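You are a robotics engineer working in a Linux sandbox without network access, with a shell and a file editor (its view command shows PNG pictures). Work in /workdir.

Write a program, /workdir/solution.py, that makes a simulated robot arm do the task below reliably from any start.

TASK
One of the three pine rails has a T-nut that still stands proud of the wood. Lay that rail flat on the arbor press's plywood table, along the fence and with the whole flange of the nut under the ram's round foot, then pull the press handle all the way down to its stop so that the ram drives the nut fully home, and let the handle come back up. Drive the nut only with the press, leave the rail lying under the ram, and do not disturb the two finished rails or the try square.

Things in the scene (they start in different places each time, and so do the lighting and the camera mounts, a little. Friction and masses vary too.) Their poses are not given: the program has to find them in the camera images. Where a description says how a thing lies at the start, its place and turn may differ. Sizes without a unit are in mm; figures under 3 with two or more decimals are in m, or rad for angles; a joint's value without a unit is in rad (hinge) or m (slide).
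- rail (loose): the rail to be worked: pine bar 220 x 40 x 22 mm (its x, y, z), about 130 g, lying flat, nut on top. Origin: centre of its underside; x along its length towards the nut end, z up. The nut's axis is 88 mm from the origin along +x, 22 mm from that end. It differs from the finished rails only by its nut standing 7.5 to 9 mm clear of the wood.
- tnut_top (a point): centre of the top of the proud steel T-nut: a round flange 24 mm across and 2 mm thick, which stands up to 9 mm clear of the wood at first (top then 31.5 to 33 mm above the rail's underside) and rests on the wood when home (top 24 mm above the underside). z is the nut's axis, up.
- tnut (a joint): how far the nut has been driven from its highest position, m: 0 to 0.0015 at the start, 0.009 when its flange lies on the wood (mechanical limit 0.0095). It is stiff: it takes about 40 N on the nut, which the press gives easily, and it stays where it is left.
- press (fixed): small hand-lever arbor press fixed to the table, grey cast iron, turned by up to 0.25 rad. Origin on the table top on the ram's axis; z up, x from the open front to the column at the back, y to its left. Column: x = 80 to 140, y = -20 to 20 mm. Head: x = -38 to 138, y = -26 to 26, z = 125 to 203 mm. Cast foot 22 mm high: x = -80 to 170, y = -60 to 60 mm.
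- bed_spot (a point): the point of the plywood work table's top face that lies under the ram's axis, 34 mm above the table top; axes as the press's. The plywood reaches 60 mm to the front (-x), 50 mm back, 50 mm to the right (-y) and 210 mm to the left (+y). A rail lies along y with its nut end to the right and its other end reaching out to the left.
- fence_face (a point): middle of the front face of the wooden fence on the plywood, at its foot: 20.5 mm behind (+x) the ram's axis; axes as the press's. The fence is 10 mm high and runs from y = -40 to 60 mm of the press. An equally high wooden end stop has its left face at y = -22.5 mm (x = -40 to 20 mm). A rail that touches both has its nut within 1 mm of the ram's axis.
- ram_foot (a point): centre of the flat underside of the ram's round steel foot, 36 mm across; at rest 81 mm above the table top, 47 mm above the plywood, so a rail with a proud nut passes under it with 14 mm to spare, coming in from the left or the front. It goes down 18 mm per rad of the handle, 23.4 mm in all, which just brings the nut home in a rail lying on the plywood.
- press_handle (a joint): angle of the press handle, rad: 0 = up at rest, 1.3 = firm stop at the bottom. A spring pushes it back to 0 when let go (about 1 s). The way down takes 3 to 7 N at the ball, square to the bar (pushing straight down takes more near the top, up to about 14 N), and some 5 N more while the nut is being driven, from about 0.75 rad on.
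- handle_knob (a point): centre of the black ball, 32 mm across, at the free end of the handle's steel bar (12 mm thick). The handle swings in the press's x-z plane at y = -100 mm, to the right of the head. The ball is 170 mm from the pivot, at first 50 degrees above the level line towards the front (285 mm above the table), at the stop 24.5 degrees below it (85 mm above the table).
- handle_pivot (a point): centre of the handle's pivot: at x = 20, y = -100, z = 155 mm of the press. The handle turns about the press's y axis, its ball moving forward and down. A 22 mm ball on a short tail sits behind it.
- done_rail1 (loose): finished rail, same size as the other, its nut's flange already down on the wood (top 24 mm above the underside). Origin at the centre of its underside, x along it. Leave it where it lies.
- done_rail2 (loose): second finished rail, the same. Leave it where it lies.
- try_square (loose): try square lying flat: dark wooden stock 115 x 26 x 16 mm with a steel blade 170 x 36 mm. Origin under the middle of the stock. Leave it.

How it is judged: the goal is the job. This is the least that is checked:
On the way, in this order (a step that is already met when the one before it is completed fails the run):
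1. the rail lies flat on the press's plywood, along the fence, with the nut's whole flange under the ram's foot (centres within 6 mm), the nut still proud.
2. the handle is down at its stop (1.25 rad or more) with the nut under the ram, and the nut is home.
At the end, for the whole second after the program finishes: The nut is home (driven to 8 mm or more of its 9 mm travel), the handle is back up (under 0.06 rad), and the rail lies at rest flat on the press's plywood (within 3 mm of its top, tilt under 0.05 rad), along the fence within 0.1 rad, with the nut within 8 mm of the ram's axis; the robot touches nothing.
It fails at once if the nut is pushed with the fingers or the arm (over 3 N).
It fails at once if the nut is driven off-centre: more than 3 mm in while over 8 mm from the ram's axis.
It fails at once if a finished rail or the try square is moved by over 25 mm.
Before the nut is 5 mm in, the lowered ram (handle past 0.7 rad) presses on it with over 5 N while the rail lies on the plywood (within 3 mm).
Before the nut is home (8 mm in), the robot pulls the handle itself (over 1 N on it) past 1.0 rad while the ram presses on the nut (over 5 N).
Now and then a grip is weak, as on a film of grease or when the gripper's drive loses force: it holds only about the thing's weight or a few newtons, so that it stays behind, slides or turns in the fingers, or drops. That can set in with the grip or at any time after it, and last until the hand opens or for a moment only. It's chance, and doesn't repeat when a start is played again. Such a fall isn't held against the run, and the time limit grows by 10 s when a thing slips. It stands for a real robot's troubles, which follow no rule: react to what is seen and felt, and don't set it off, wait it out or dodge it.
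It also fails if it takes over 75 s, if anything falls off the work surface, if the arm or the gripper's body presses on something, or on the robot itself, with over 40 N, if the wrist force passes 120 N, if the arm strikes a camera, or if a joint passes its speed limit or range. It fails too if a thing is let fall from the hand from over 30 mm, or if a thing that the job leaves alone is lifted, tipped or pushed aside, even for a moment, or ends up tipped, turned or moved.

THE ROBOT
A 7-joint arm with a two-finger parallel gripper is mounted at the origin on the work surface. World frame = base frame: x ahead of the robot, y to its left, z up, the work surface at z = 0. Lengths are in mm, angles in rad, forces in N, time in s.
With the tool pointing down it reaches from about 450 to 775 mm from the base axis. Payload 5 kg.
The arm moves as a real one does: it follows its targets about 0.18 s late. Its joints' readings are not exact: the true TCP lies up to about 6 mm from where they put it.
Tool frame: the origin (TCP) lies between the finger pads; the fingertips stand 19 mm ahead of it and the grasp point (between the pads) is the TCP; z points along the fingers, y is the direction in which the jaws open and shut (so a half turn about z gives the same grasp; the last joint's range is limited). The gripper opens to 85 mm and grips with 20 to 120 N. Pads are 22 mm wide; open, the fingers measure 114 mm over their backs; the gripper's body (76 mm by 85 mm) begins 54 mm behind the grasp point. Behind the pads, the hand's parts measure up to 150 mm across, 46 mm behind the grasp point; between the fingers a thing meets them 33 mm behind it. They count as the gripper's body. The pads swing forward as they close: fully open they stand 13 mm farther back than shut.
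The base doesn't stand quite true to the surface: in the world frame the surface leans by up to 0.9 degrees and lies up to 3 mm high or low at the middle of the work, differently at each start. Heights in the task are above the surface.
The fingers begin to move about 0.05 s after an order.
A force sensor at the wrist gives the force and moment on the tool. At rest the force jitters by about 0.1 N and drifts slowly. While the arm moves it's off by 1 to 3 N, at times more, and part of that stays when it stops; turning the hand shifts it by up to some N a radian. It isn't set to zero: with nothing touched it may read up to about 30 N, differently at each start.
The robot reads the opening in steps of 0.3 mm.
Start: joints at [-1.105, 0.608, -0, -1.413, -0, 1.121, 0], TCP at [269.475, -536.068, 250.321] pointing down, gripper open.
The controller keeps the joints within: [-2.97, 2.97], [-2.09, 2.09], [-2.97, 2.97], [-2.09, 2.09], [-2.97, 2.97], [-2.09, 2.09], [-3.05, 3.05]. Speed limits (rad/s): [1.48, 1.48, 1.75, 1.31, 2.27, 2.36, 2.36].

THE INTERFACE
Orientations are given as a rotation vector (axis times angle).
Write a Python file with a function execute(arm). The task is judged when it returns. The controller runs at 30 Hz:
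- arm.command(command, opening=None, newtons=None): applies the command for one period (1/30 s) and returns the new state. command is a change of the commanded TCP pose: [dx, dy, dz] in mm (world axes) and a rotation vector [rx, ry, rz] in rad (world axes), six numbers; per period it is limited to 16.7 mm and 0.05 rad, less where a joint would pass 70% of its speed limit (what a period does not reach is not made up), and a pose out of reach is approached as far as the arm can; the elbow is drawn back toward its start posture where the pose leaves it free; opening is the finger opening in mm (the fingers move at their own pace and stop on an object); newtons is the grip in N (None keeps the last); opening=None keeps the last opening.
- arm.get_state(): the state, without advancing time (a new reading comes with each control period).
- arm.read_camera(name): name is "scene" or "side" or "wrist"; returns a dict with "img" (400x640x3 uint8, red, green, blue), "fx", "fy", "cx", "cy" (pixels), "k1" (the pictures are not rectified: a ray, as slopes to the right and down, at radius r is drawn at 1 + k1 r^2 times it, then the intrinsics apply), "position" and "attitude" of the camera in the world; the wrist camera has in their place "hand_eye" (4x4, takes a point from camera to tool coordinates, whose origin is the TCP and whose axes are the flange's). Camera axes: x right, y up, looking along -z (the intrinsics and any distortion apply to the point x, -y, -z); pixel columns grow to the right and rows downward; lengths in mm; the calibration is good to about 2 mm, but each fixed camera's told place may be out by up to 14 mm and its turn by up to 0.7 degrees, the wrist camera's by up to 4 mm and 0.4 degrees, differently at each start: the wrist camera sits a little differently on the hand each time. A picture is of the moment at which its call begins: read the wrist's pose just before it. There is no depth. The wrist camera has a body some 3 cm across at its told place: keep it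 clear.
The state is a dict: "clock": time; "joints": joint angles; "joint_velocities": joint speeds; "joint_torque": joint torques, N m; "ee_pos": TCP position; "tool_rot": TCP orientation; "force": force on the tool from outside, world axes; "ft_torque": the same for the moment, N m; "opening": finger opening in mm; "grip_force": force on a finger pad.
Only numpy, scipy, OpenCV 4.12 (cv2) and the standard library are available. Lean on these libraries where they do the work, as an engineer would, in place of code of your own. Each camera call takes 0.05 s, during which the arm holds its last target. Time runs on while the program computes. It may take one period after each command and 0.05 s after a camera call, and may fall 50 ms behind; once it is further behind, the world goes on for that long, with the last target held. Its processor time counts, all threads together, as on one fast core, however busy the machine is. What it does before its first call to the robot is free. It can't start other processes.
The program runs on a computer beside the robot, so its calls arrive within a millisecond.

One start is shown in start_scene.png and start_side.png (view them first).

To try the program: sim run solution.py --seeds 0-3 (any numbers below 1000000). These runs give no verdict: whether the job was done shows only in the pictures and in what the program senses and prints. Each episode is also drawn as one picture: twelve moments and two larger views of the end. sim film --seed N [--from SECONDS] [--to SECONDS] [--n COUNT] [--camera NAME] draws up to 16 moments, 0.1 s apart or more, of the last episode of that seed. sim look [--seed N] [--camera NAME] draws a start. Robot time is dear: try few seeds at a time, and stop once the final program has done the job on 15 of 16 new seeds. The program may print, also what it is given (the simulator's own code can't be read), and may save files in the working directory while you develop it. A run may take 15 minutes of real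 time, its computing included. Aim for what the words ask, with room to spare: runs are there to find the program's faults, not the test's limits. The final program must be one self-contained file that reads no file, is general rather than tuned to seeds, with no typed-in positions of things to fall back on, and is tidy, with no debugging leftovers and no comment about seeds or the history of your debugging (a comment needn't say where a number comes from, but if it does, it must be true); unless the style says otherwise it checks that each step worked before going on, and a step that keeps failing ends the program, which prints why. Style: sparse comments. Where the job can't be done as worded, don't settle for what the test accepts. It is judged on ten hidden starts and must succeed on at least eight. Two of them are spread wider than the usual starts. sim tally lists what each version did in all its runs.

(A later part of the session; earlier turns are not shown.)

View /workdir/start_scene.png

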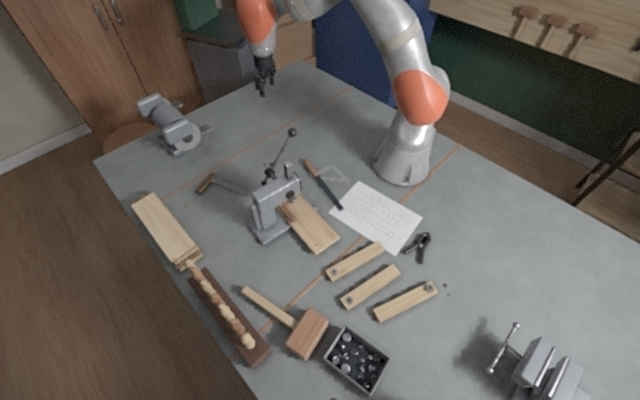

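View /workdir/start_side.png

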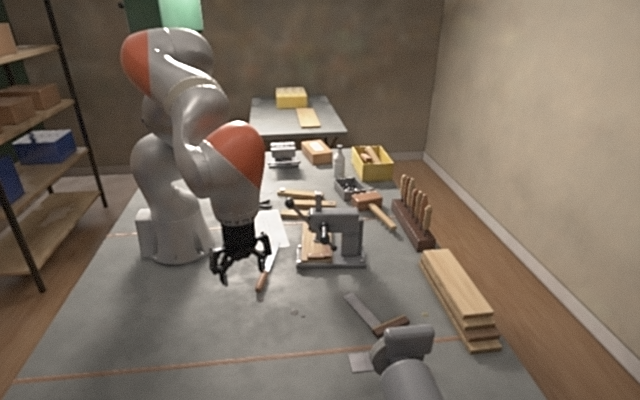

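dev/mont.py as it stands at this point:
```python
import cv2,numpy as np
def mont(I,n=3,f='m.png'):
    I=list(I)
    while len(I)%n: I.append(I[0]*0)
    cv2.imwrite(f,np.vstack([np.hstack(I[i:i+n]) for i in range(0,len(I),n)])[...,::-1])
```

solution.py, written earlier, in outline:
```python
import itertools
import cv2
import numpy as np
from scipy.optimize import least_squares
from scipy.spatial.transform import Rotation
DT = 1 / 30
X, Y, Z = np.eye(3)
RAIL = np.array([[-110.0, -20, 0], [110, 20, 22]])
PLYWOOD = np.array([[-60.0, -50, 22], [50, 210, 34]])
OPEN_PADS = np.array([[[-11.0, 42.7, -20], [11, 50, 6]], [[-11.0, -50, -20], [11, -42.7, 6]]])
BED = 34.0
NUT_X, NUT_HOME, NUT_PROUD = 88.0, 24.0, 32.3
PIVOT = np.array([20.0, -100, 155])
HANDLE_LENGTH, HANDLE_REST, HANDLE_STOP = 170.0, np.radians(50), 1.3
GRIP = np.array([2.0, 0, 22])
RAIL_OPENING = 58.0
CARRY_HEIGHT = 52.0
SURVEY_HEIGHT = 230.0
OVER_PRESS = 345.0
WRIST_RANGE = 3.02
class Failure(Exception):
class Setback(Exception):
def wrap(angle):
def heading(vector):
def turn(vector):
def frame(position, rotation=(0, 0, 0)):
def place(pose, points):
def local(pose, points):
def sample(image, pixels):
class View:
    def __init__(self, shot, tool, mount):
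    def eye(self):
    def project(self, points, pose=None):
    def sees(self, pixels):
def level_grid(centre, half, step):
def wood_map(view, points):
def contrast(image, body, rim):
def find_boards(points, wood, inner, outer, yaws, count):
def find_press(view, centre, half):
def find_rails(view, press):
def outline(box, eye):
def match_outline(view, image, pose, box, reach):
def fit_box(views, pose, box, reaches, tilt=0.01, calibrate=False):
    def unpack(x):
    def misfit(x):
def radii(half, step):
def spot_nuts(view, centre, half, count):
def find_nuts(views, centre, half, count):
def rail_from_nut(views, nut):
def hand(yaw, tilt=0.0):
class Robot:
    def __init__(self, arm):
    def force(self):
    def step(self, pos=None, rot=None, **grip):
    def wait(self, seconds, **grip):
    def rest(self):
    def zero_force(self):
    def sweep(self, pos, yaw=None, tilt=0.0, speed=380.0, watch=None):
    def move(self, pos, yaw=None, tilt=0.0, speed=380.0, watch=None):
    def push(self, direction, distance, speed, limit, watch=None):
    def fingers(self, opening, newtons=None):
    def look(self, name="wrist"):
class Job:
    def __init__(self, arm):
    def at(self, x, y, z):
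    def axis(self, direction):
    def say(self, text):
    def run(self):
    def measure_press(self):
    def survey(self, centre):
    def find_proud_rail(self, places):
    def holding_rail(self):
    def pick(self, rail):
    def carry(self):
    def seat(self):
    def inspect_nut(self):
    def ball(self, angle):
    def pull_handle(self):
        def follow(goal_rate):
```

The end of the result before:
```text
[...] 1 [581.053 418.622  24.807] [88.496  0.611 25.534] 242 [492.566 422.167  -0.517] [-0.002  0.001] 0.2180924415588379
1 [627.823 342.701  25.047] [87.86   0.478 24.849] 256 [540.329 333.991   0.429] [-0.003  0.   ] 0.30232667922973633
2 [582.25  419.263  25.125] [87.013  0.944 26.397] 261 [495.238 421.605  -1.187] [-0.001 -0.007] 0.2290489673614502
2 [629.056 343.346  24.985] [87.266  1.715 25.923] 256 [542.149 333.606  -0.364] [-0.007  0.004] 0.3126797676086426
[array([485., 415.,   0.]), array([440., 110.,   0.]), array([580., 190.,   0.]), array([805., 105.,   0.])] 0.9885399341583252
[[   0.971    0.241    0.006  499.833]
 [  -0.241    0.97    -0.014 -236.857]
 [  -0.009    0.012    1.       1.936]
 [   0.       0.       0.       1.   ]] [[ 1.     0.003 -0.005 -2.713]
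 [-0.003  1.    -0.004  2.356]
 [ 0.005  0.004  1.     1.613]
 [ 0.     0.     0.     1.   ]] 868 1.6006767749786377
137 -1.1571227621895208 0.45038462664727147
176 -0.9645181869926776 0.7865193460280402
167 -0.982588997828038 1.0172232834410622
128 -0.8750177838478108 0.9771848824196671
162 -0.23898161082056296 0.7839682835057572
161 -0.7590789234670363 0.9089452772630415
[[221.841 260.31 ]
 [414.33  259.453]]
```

```bash
cd /workdir; cat solution.py dev/harness.py > dev/run.py; sim run dev/run.py --seeds 0-1
```

```text
seed 0: ran (54.98 s, 0.55 s of it while the program computed)
  peaks (forces smoothed over 0.04 s; joint_speed as a share of its limit): {'wrist_N': 50.5, 'joint_speed': 0.68}
  printed:
      8.9 s  press [[   0.972    0.236    0.002  500.83 ]
     [  -0.236    0.972   -0.006 -238.982]
     [  -0.003    0.006    1.       0.957]] [[ 1.      0.0014 -0.0035 -1.6413]
     [-0.0014  1.     -0.002   2.3285]
     [ 0.0035  0.002   1.     -1.4607]] 579
     12.5 s  nut [537.4 108.1  29. ] [87.4 -0.  23.1] 243 rail [450.1 107.    5.6] 0.014 [0.004 0.005]
     14.9 s  nut [539.  106.6  28.8] [87.8  0.5 24.4] 240 rail [451.4 104.7   4. ] 0.016 [0.005 0.003]
     14.9 s  nut [627.8 103.   37.7] [87.5  0.3 34. ] 253 rail [591.3 182.5   3.8] -1.144 [-0.001  0.   ]
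     17.4 s  close [ 0.2  1.3 -0.2] -0.003 116
     19.8 s  gripped 38.25000000000001 [-2.  -0.3 15.5]
     26.7 s  down True [ -4.  129.9  56.3]
     28.9 s  fence True [ 0.4 91.  57.8]
     30.0 s  stop True [-0.1 86.5 57.8]
     34.7 s  nuts []
     39.6 s  ball 29.580000000000002 [-2.2 25.5 13.5]
     43.9 s  stop at 1.3269999999999993
     53.6 s  nuts []
    saved 28215
seed 1: ran (53.34 s, 0.64 s of it while the program computed)
  peaks (forces smoothed over 0.04 s; joint_speed as a share of its limit): {'wrist_N': 47.86, 'joint_speed': 0.68}
  printed:
      9.0 s  press [[   0.973   -0.232    0.002  543.419]
     [   0.232    0.973    0.003 -255.477]
     [  -0.003   -0.002    1.      -0.051]] [[ 1.     -0.     -0.0012  2.0074]
     [ 0.      1.     -0.0027  2.3809]
     [ 0.0012  0.0027  1.     -0.7348]] 555
     13.1 s  nut [453.7 449.6  24.8] [88.5 -1.2 25. ] 250 rail [371.9 414.9   0.9] 0.414 [-0.012 -0.003]
     13.1 s  nut [386.5 297.9  34.4] [86.8 -1.1 34.2] 250 rail [472.4 285.7  -0. ] 3.014 [0.003 0.001]
     14.9 s  close [-0.6 -0.3  1.3] 0.003 121
     17.3 s  gripped 38.25000000000001 [-3.6 -1.3 21.5]
     24.7 s  down True [ -4.  130.   58.1]
     27.1 s  fence True [ 1.8 91.  59.6]
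     28.4 s  stop True [ 1.3 85.3 59.6]
     33.5 s  nuts []
     38.3 s  ball 29.580000000000002 [-6.   7.7  8.6]
     42.6 s  stop at 1.3293333333333326
     52.0 s  nuts [array([-0.4, -1.6, 56.5]), array([-9.6, 59.2, 90.9])]
    saved 13557
seed 0 drawn, picture: /workdir/pics/film_10_0.png
seed 1 drawn, picture: /workdir/pics/film_10_1.png
2 run
```

View /workdir/pics/film_10_0.png

```bash
cd /workdir; cat > dev/t5.py <<'E'
import sys,pickle,time;sys.path[:0]=['dev','.']
from solution import *
from mont import *
np.set_printoptions(precision=1,suppress=True,linewidth=200)
I=[]
for f in ('28215','13557'):
  d=pickle.load(open(f'data/r_{f}.pkl','rb'))
  I+=[x[2]['img'] for x in d['shots'][-9:]]
  if f=='28215': print(np.array(d['extra'])[::4]*[100,1,1,1,1,1,1,1,1,1])
  L=d['log']
  t0={'28215':18.6,'13557':99}[f]
  for s in L:
    if t0<s['clock']<t0+1.6 : print(round(s['clock'],2),s['ee_pos'],s['force'],round(s['opening'],1),round(s['grip_force'],1))
  for s in L[::2]:
    if f=='28215' and 25.5<s['clock']<30.6 : print(round(s['clock'],2),local(d['press'],s['ee_pos']),s['force']@d['press'][:3,:3],round(s['opening'],1),round(s['grip_force'],1))
mont(I)
E
python3 dev/t5.py
```

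View /workdir/m.png

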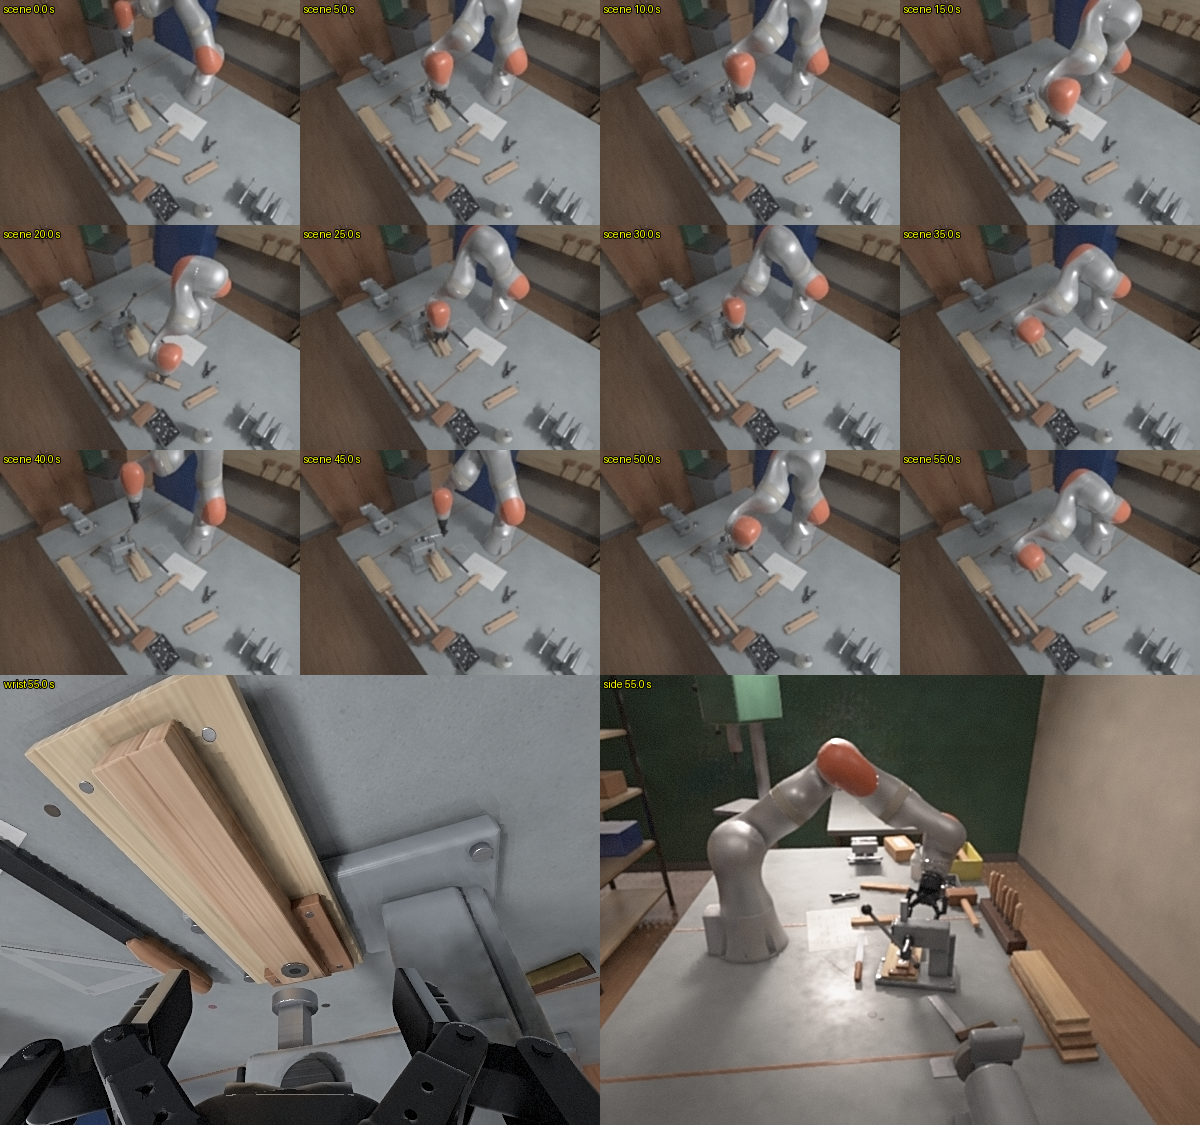

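```text
[[  0.2   2.3  -3.9  25.9  12.   -0.    0.2   0.1  29.6  60.4]
 [  2.5   3.1  -3.2  23.7  10.1  -0.1   1.    0.4  29.6  60.1]
 [  7.5   4.    0.2  17.2   4.1  -0.2   1.6   0.6  29.6  59.6]
 [ 14.2   4.1   2.4  12.4   0.7  -0.1   2.    0.7  29.6  59.5]
 [ 20.8   4.9   1.4   8.9   0.6  -0.1   2.2   0.7  29.6  59.6]
 [ 27.5   6.   -0.2   7.8   1.5  -0.1   2.4   0.7  29.6  59.7]
 [ 34.2   6.3  -1.1   6.6   1.6  -0.1   2.6   0.7  29.6  59.7]
 [ 40.8   7.5  -0.4   5.6   0.9  -0.1   2.7   0.8  29.6  59.8]
 [ 47.5   6.7  -0.8   4.5   0.8  -0.1   2.8   0.8  29.6  59.9]
 [ 54.2   6.6  -1.2   5.4   0.9  -0.1   2.9   0.8  29.6  60. ]
 [ 60.8   6.6  -1.    5.9   0.7  -0.1   3.1   0.8  29.6  60. ]
 [ 67.5   7.2  -1.4   5.1   0.6  -0.2   3.2   0.8  29.6  60.1]
 [ 74.2   7.5  -1.4   5.    0.4  -0.2   3.3   0.8  29.6  60.1]
 [ 80.8   7.4  -0.7   5.    0.2  -0.2   3.4   0.8  29.6  60.2]
 [ 87.5   6.5  -0.7   4.1   0.   -0.2   3.5   0.8  29.6  60.3]
 [ 94.2  11.8  -1.1   4.4  -0.1  -0.2   3.5   0.8  29.6  60.7]
 [100.8  12.   -0.4   3.6  -0.1  -0.2   3.6   0.8  29.6  60.9]
 [107.5  13.1  -0.6   3.2  -0.2  -0.2   3.6   0.8  29.6  61. ]
 [114.2  11.5   0.5   2.8  -0.   -0.2   3.7   0.8  29.6  61.1]
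 [119.2  12.    0.2   1.9  -0.1  -0.2   3.7   0.8  29.6  61.2]
 [121.5  12.3   1.6   2.    0.4  -0.2   3.7   0.8  29.6  61.3]
 [122.4  11.6   1.6   1.8   0.4  -0.2   3.7   0.8  29.6  61.3]
 [123.4  11.9   0.9   0.7   0.3  -0.2   3.7   0.8  29.6  61.3]
 [124.3  11.8   1.5   0.6   0.5  -0.2   3.7   0.8  29.6  61.3]
 [125.2  11.8   1.6   1.1   0.5  -0.2   3.7   0.8  29.6  61.4]
 [126.2  11.8   1.1   1.    0.3  -0.2   3.7   0.8  29.6  61.4]
 [127.1  12.1   1.4   1.    0.5  -0.2   3.7   0.8  29.6  61.4]
 [128.   11.9   1.2   0.9   0.4  -0.2   3.7   0.8  29.6  61.4]
 [129.   12.3   1.3   0.8   0.5  -0.2   3.7   0.8  29.6  61.4]
 [129.9  11.9   1.1   0.7   0.4  -0.2   3.7   0.8  29.6  61.4]
 [130.8  11.8   1.    0.6   0.4  -0.2   3.7   0.8  29.6  61.4]
 [131.8  12.4   0.8   0.9   0.3  -0.2   3.7   0.8  29.6  61.5]
 [132.7  24.    2.7   0.5   1.2  -0.2   3.7   0.8  29.6  62.8]
 [132.7  42.3   5.4   1.4   2.4  -0.1   3.8   0.9  29.6  64.2]
 [132.7  48.8   5.7   1.5   2.5   0.    3.8   1.   29.6  64.8]
 [131.   49.7   3.7   1.    1.6   0.1   3.8   1.   29.6  64.6]
 [126.7  24.   -2.3  -0.3  -0.9   0.1   3.8   1.   29.6  61.6]
 [119.7   5.4  -4.   -1.2  -1.2   0.1   3.8   1.   29.6  61. ]
 [110.5   3.6  -5.   -2.3  -1.   -0.    3.7   0.9  29.6  60.9]
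 [101.2   1.5  -5.3  -1.1  -0.7  -0.2   3.7   0.9  29.6  60.8]
 [ 91.9  -0.3  -2.5  -0.4  -0.1  -0.2   3.7   0.9  29.6  60.8]
 [ 82.5   1.7  -0.8  -2.4  -0.   -0.2   3.7   0.9  29.6  60.8]
 [ 73.2   1.5   0.7  -2.2  -0.2  -0.2   3.7   0.9  29.6  60.8]
 [ 63.9   0.3   2.9  -1.4  -0.8  -0.2   3.7   0.9  29.6  60.8]
 [ 54.5   0.2   2.5  -4.   -1.2  -0.2   3.6   0.9  29.6  60.7]
 [ 45.2  -0.2   3.7  -4.   -2.1  -0.1   3.5   0.9  29.6  60.7]
 [ 35.9   0.3   3.3  -4.2  -2.4  -0.    3.4   0.8  29.6  60.6]
 [ 26.5  -0.1   3.5  -6.3  -3.4   0.1   3.3   0.7  29.6  60.5]
 [ 17.4   0.3   3.1  -6.9  -3.9   0.1   3.1   0.6  29.6  60.4]
 [ 10.4  -0.1   2.   -6.2  -3.3   0.2   3.    0.6  29.6  60.4]
 [  6.    0.6   3.2  -7.1  -5.1   0.3   2.8   0.4  29.6  60.2]
 [  3.4   0.    3.5  -6.   -5.4   0.4   2.6   0.3  29.6  60.1]]
18.62 [592.1 180.6  50.8] [  2.9   0.3 -14.7] 57.9 0.0
18.65 [592.1 180.6  50.8] [  2.9   0.4 -14.8] 57.9 0.0
18.68 [592.1 180.6  50.8] [  2.9   0.3 -14.7] 57.9 0.0
18.72 [592.1 180.6  50.8] [  2.9   0.3 -14.7] 57.9 0.0
18.75 [592.1 180.6  50.8] [  2.9   0.3 -14.7] 57.9 0.0
18.78 [592.1 180.6  50.8] [  2.9   0.4 -14.7] 57.9 0.0
18.82 [592.1 180.6  50.8] [  2.8   0.7 -14.3] 57.9 0.0
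18.85 [592.1 180.6  50.5] [  2.8   0.6 -14.2] 57.9 0.0
18.88 [592.1 180.6  50. ] [  3.2   0.6 -14.1] 57.9 0.0
18.92 [592.2 180.6  49.1] [  3.4   0.4 -14.3] 57.9 0.0
18.95 [592.1 180.6  48.1] [  3.1   0.7 -14.7] 57.9 0.0
18.98 [592.1 180.6  46.8] [  3.    0.  -14.8] 57.9 0.0
19.02 [592.1 180.6  45.4] [  2.8  -0.2 -15.1] 57.9 0.0
19.05 [592.1 180.6  44. ] [  2.7  -0.  -14.6] 57.9 0.0
19.08 [592.1 180.6  42.5] [  2.4   0.2 -15.4] 57.9 0.0
19.12 [592.1 180.6  40.9] [  2.3   0.2 -14.1] 57.9 0.0
19.15 [592.1 180.6  39.3] [  2.4  -0.2 -14.4] 57.9 0.0
19.18 [592.1 180.6  37.7] [  2.    0.4 -14.2] 57.9 0.0
19.22 [592.1 180.6  36. ] [  2.2   0.7 -13.9] 57.9 0.0
19.25 [592.1 180.6  34.4] [  1.7   0.5 -14.6] 57.9 0.0
19.28 [592.1 180.6  32.7] [  2.2   0.5 -15.1] 57.9 0.0
19.32 [592.1 180.6  31.1] [  2.4   0.  -15.5] 57.9 0.0
19.35 [592.1 180.6  29.7] [  2.6  -0.  -16.3] 57.9 0.0
19.38 [592.  180.6  28.6] [  2.5   0.1 -15.9] 57.9 0.0
19.42 [592.  180.6  27.8] [  2.6   0.3 -15.5] 57.9 0.0
19.45 [592.  180.6  27.2] [  2.5   0.7 -15.1] 57.9 0.0
19.48 [592.  180.6  26.8] [  2.6   0.3 -15.1] 57.9 0.0
19.52 [592.  180.6  26.5] [  2.9   0.4 -14.8] 56.6 0.0
19.55 [592.  180.6  26.3] [  2.9   0.4 -15.2] 52.0 0.0
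19.58 [592.1 180.6  26.2] [  3.1   0.6 -14.9] 47.2 0.0
19.62 [592.1 180.6  26.1] [  6.7   2.4 -14.5] 42.3 0.0
19.65 [592.1 180.6  26.2] [-3.8 -1.  10.7] 38.3 79.7
19.68 [592.4 180.7  26.4] [ 1.7  0.3 -1. ] 38.3 80.6
19.72 [592.4 180.7  26.4] [1.  0.1 0.6] 38.3 80.7
19.75 [592.4 180.7  26.4] [ 0.9 -0.   0.8] 38.3 80.7
19.78 [592.4 180.7  26.4] [0.9 0.  1.2] 38.3 80.7
19.82 [592.4 180.7  26.4] [ 1.2  0.1 -0.4] 38.3 80.7
19.85 [592.3 180.7  26.4] [ 2.8  0.5 -8. ] 38.3 79.9
19.88 [592.3 180.7  26.6] [  2.4   0.4 -17.1] 38.3 80.3
19.92 [592.1 180.6  26.9] [  2.6   0.2 -17. ] 38.3 80.3
19.95 [592.  180.6  27.8] [  2.6  -0.1 -17. ] 38.3 80.3
19.98 [591.9 180.6  29.1] [  2.9   0.1 -17.2] 38.3 80.3
20.02 [591.9 180.6  31. ] [  2.6   0.6 -18. ] 38.3 80.3
20.05 [591.9 180.6  33.3] [  2.5  -0.1 -18. ] 38.3 80.3
20.08 [591.9 180.6  36.1] [  3.    0.4 -18.3] 38.3 80.3
20.12 [592.  180.6  39.2] [  3.4  -0.1 -17. ] 38.3 80.3
20.15 [592.  180.6  42.6] [  3.   -0.5 -16.2] 38.3 80.3
20.18 [592.  180.6  46.2] [  2.6   0.  -16.3] 38.3 80.3
25.52 [ -4.1 130.   65. ] [ -0.    2.  -16.5] 38.3 80.3
25.58 [ -4.1 130.   65. ] [  0.1   2.  -16.5] 38.3 80.3
25.65 [ -4.1 130.   65. ] [  0.    1.9 -16.5] 38.3 80.3
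25.72 [ -4.1 130.   64.9] [ -0.2   2.  -16.4] 38.3 80.3
25.78 [ -4.  130.   64.8] [ -0.    2.1 -16.3] 38.3 80.3
25.85 [ -4.  130.   64.4] [  0.    1.8 -16.2] 38.3 80.3
25.92 [ -4.  130.   63.9] [ -0.    2.  -16.4] 38.3 80.3
25.98 [ -4.  130.   63.3] [ -0.2   1.9 -16. ] 38.3 80.3
26.05 [ -4.  130.   62.6] [ -0.2   1.7 -16. ] 38.3 80.3
26.12 [ -4. 130.  62.] [  0.3   1.7 -16. ] 38.3 80.3
26.18 [ -4.  130.   61.3] [ -0.1   1.7 -16.4] 38.3 80.3
26.25 [ -4.  130.   60.7] [ -0.1   1.6 -16.1] 38.3 80.3
26.32 [ -4. 130.  60.] [ -0.    1.6 -16.5] 38.3 80.3
26.38 [ -4.  130.   59.3] [  0.    1.2 -16.4] 38.3 80.3
26.45 [ -4.  130.   58.7] [ -0.1   1.5 -16.3] 38.3 80.3
26.52 [ -4. 130.  58.] [ -0.3   1.9 -16.3] 38.3 80.3
26.58 [ -4.  129.9  57.3] [ -0.1   1.5 -16.2] 38.3 80.3
26.65 [ -4.  129.9  56.7] [ -0.2   1.9 -16.3] 38.3 80.3
26.72 [ -4.  129.9  56.2] [-5.3  1.6  9.6] 38.3 83.6
26.78 [ -4.  129.9  56.2] [-5.1  1.4  3.4] 38.3 82.8
26.85 [ -4.  129.9  56.6] [ -0.6   1.5 -16.6] 38.3 80.3
26.92 [ -4.  130.   57.1] [ -0.2   1.8 -16.4] 38.3 80.3
26.98 [ -4.  130.   57.4] [ -0.4   1.4 -16.4] 38.3 80.3
27.05 [ -4.  129.7  57.6] [ -0.2   2.2 -16.4] 38.3 80.3
27.12 [ -4.  128.3  57.7] [  0.4   2.8 -16.7] 38.3 80.3
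27.18 [ -4.  126.   57.8] [ -0.3   1.9 -15.8] 38.3 80.3
27.25 [ -4.  123.3  57.8] [  0.1   1.7 -16.9] 38.3 80.3
27.32 [ -4.  120.2  57.8] [  0.5   2.6 -17.1] 38.3 80.3
27.38 [ -4.  117.1  57.8] [  0.    1.9 -17. ] 38.3 80.3
27.45 [ -4.  113.9  57.8] [  0.1   2.1 -15.6] 38.3 80.3
27.52 [ -4.  110.7  57.8] [  0.3   2.7 -15.9] 38.3 80.3
27.58 [ -4.  107.4  57.8] [ -0.2   2.5 -16.2] 38.3 80.3
27.65 [ -4.  104.2  57.8] [ -0.4   1.8 -16.1] 38.3 80.3
27.72 [ -4.  101.   57.8] [ -0.3   2.3 -16.6] 38.3 80.3
27.78 [-4.  97.7 57.8] [ -0.5   2.5 -16. ] 38.3 80.3
27.85 [-4.  94.7 57.8] [ -0.6   1.1 -16.2] 38.3 80.3
27.92 [-4.  92.8 57.8] [  0.3   1.3 -16.5] 38.3 80.3
27.98 [-4.  91.9 57.8] [ -0.2   1.5 -16.4] 38.3 80.3
28.05 [-4.  91.4 57.8] [ -0.2   1.8 -16. ] 38.3 80.3
28.12 [-4.  91.2 57.8] [ -0.3   1.9 -16.3] 38.3 80.3
28.18 [-3.9 91.1 57.8] [ -0.4   1.9 -16.4] 38.3 80.3
28.25 [-3.6 91.  57.8] [ -0.4   1.8 -16.5] 38.3 80.3
28.32 [-3.3 91.  57.8] [ -0.4   2.1 -16.2] 38.3 80.3
28.38 [-2.9 91.  57.8] [  0.    2.  -16.2] 38.3 80.3
28.45 [-2.4 91.  57.8] [ -0.4   1.8 -16.3] 38.3 80.3
28.52 [-2.  91.  57.8] [ -0.2   1.6 -16.4] 38.3 80.3
28.58 [-1.5 91.  57.8] [  0.2   1.9 -16.6] 38.3 80.3
28.65 [-1.1 91.  57.8] [  0.3   2.  -16.3] 38.3 80.3
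28.72 [-0.6 91.  57.8] [  0.1   2.3 -16.3] 38.3 80.3
28.78 [-0.2 91.  57.8] [ -0.2   1.9 -16.1] 38.3 80.3
28.85 [ 0.3 91.  57.8] [  0.    1.9 -16.4] 38.3 80.3
28.92 [ 0.5 91.  57.7] [ -4.8   2.3 -15.3] 38.3 80.5
28.98 [ 0.5 91.  57.7] [ -3.8   2.2 -15.7] 38.3 80.6
29.05 [ 0.4 90.9 57.7] [ -0.5   2.1 -16.4] 38.3 80.5
29.12 [ 0.2 91.  57.8] [  0.1   2.1 -16.2] 38.3 80.5
29.18 [ 0.1 91.  57.8] [ -0.1   1.9 -16.4] 38.3 80.5
29.25 [-0.  90.9 57.8] [ -0.2   2.  -16.4] 38.3 80.5
29.32 [-0.1 90.7 57.8] [ -0.2   1.9 -16.2] 38.3 80.5
29.38 [-0.1 90.4 57.8] [ -0.1   1.9 -16.2] 38.3 80.5
29.45 [-0.1 90.  57.8] [ -0.1   2.  -16.3] 38.3 80.5
29.52 [-0.1 89.6 57.8] [ -0.4   2.3 -16.5] 38.3 80.5
29.58 [-0.1 89.1 57.8] [ -0.4   2.1 -16.4] 38.3 80.5
29.65 [-0.1 88.7 57.8] [ -0.1   2.1 -16.8] 38.3 80.5
29.72 [-0.1 88.2 57.8] [ -0.    2.  -16.8] 38.3 80.5
29.78 [-0.1 87.7 57.8] [ -0.3   2.4 -16.2] 38.3 80.5
29.85 [-0.1 87.3 57.8] [  0.    2.4 -16.7] 38.3 80.5
29.92 [-0.1 86.8 57.8] [ -0.1   2.4 -16.7] 38.3 80.5
29.98 [-0.2 86.5 57.8] [ -0.5   7.8 -15.8] 38.3 80.5
30.05 [-0.2 86.5 57.8] [ -0.8  11.1 -15.4] 38.3 80.5
30.12 [-0.1 86.6 57.6] [ -0.4   5.4 -15.7] 39.8 19.0
30.18 [-0.1 86.5 57.3] [  0.1   1.8 -14.4] 49.0 0.0
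30.25 [-0.1 86.6 57.1] [ -0.1   2.2 -14.9] 57.4 0.0
30.32 [-0.1 86.7 57. ] [ -0.    2.1 -14.8] 57.9 0.0
30.38 [-0.1 86.7 56.9] [  0.1   2.2 -14.9] 57.9 0.0
30.45 [-0.1 86.8 56.9] [ -0.    2.  -15.2] 57.9 0.0
30.52 [-0.2 87.  57.8] [  0.    1.6 -15.7] 57.9 0.0
30.58 [-0.3 87.8 61.3] [  0.7   0.7 -16.7] 57.9 0.0
```

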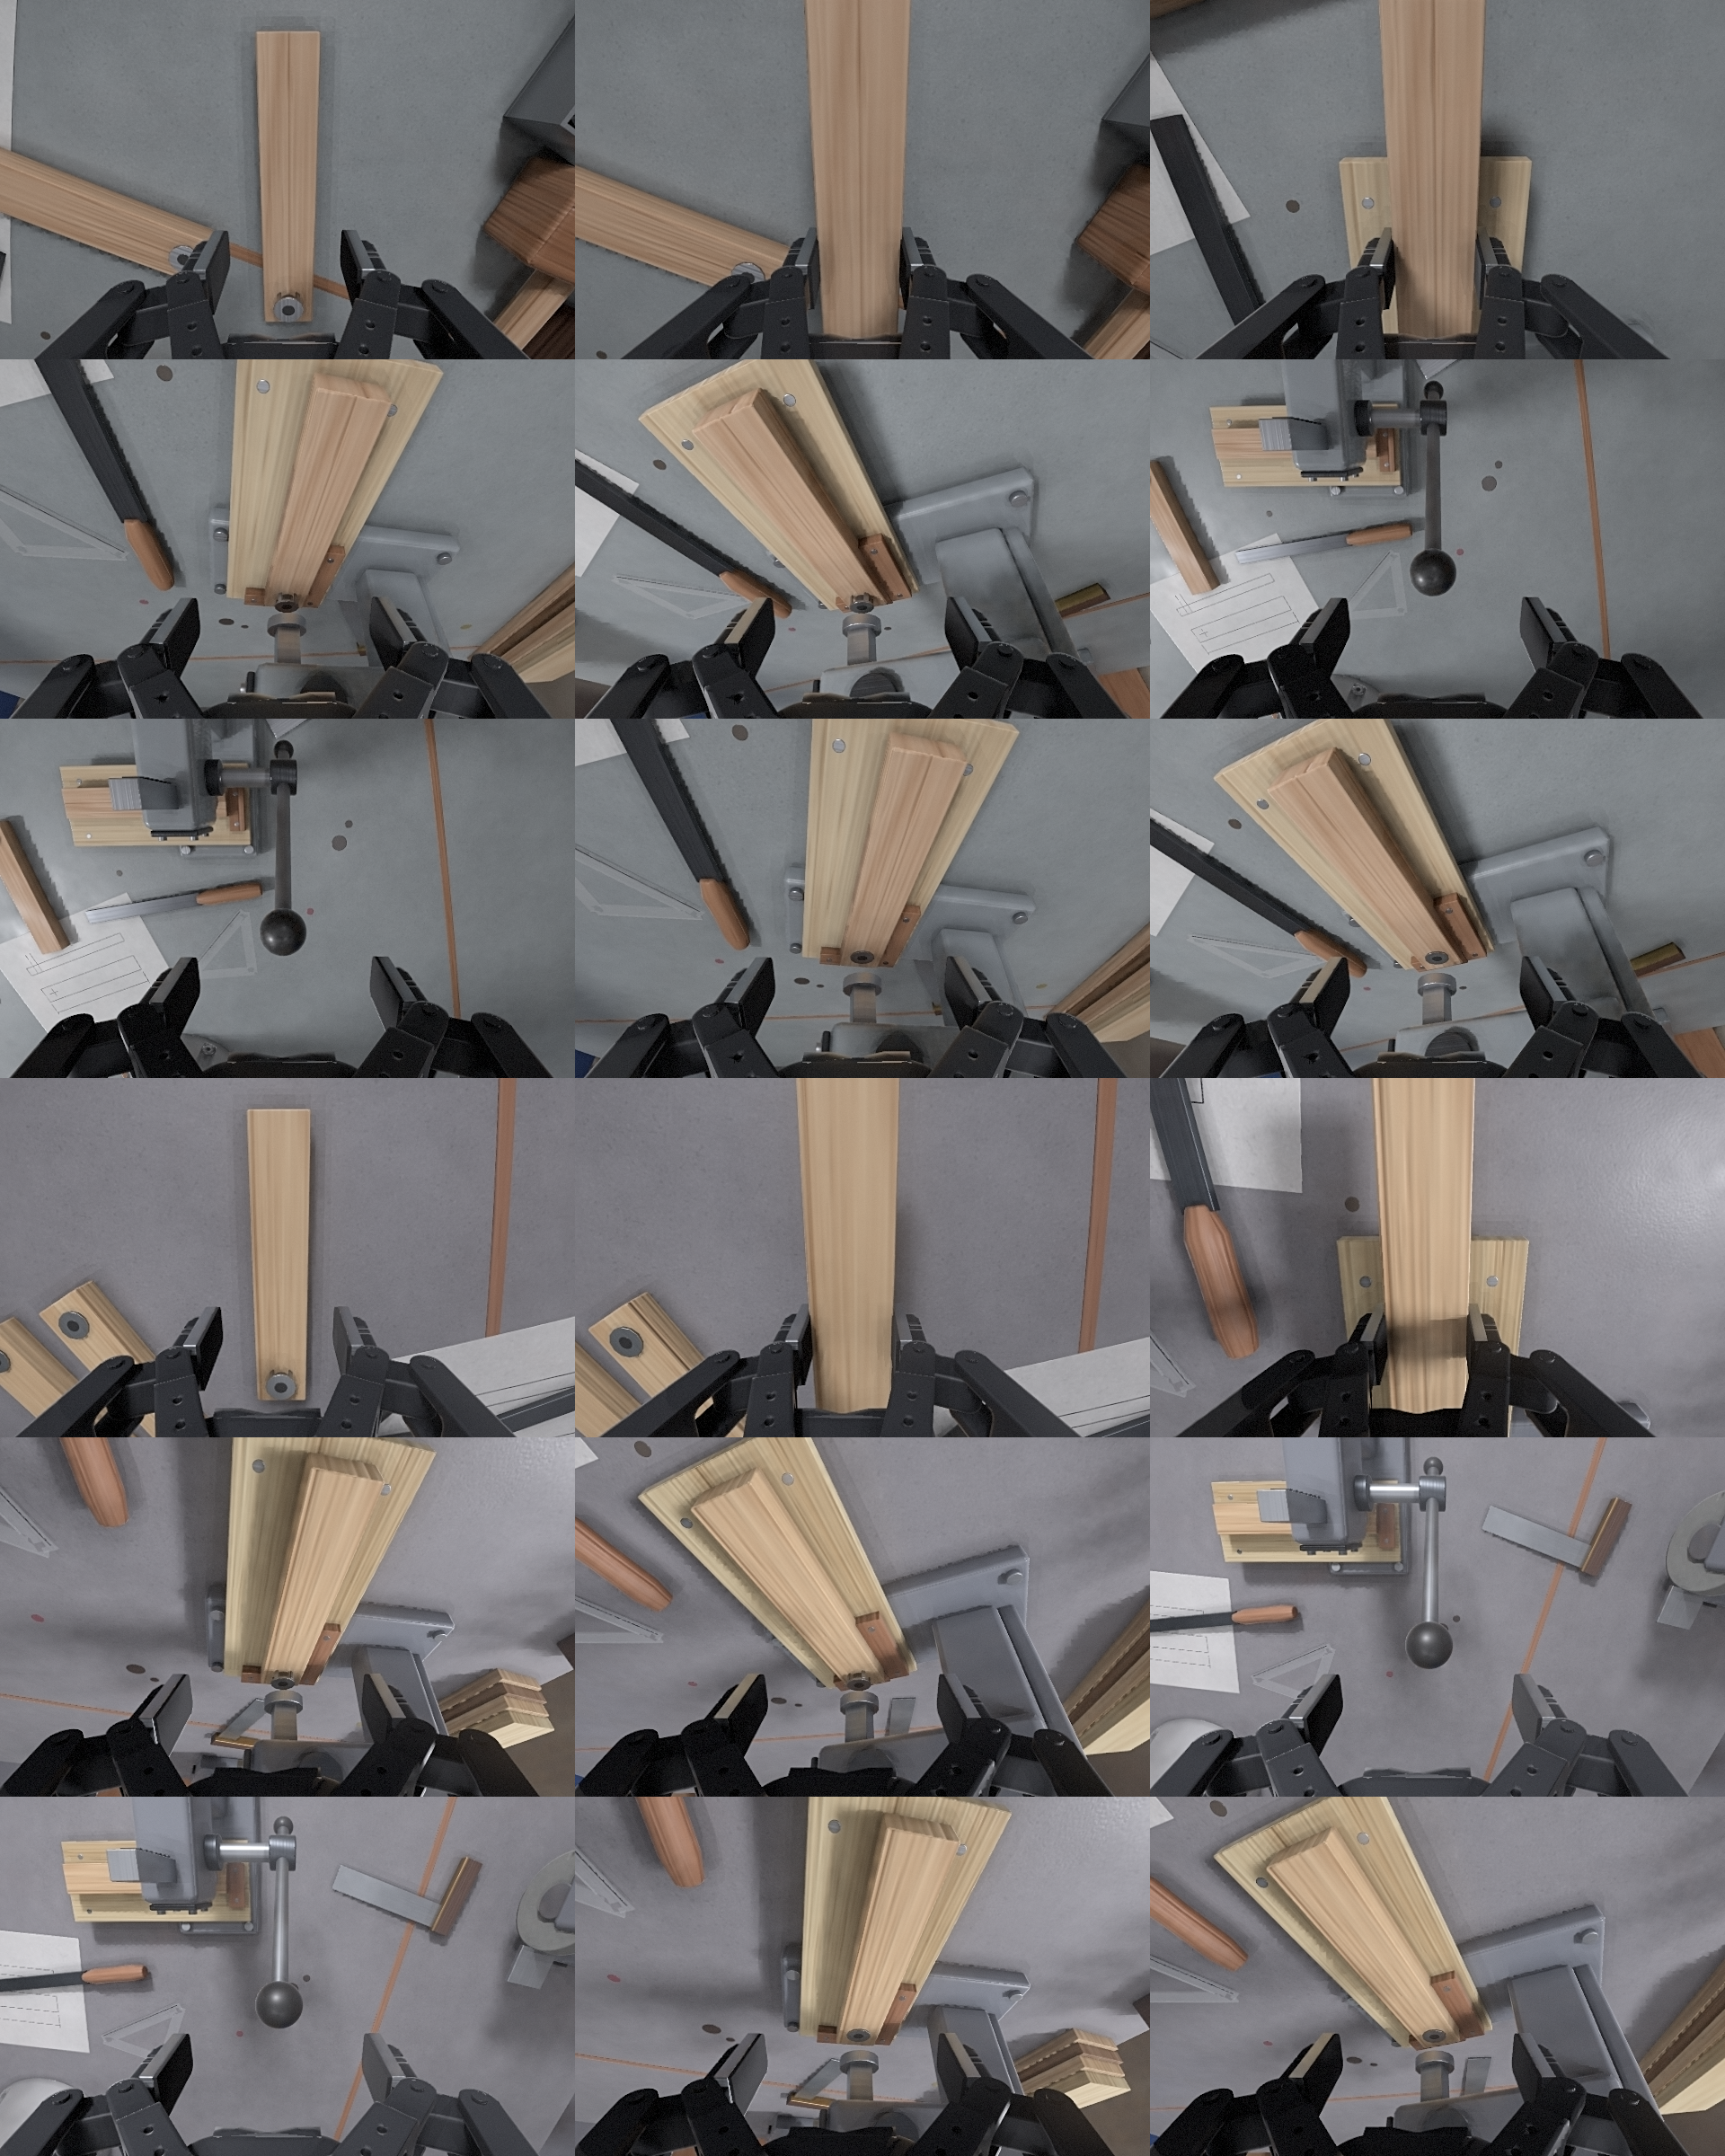

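```bash
cd /workdir; cat > dev/t6.py <<'E'
import sys,pickle,time;sys.path[:0]=['dev','.']
from solution import *
from mont import *
np.set_printoptions(precision=3,suppress=True,linewidth=200)
I=[];J=[]
for f in ('28215','13557'):
  d=pickle.load(open(f'data/r_{f}.pkl','rb'))
  for k in (-6,-5,-2,-1):
    n,s,c=d['shots'][k]; v=View(c,frame(s['ee_pos'],s['tool_rot']),d['mount'])
    g=place(d['press'],level_grid(np.array([0,0,66. if k<-2 else 58]),30,.2))
    im=cv2.remap(c['img'],v.project(g).astype('f4'),None,cv2.INTER_CUBIC)
    im=np.clip(im*1.5,0,255).astype('u1');cv2.circle(im,(150,150),60,(255,0,0));I.append(im)
  for k in(-7,-5):
    a=cv2.GaussianBlur(d['shots'][k][2]['img'].astype('f4'),(0,0),.7);r,g,b=cv2.split(a)
    J.append(cv2.cvtColor(np.clip((r-g)/(r+g+30)*1500+40,0,255).astype('u1'),cv2.COLOR_GRAY2RGB)[:,18:620])
A=np.vstack([np.hstack(I[:4]),np.hstack(I[4:])]);print(A.shape)
mont([A[:,:1204],np.hstack(J[:2]),np.hstack(J[2:])],1)
for i in range(1,7):
  pass
E
python3 dev/t6.py
```

View /workdir/m.png

```text
(602, 1204, 3)
```

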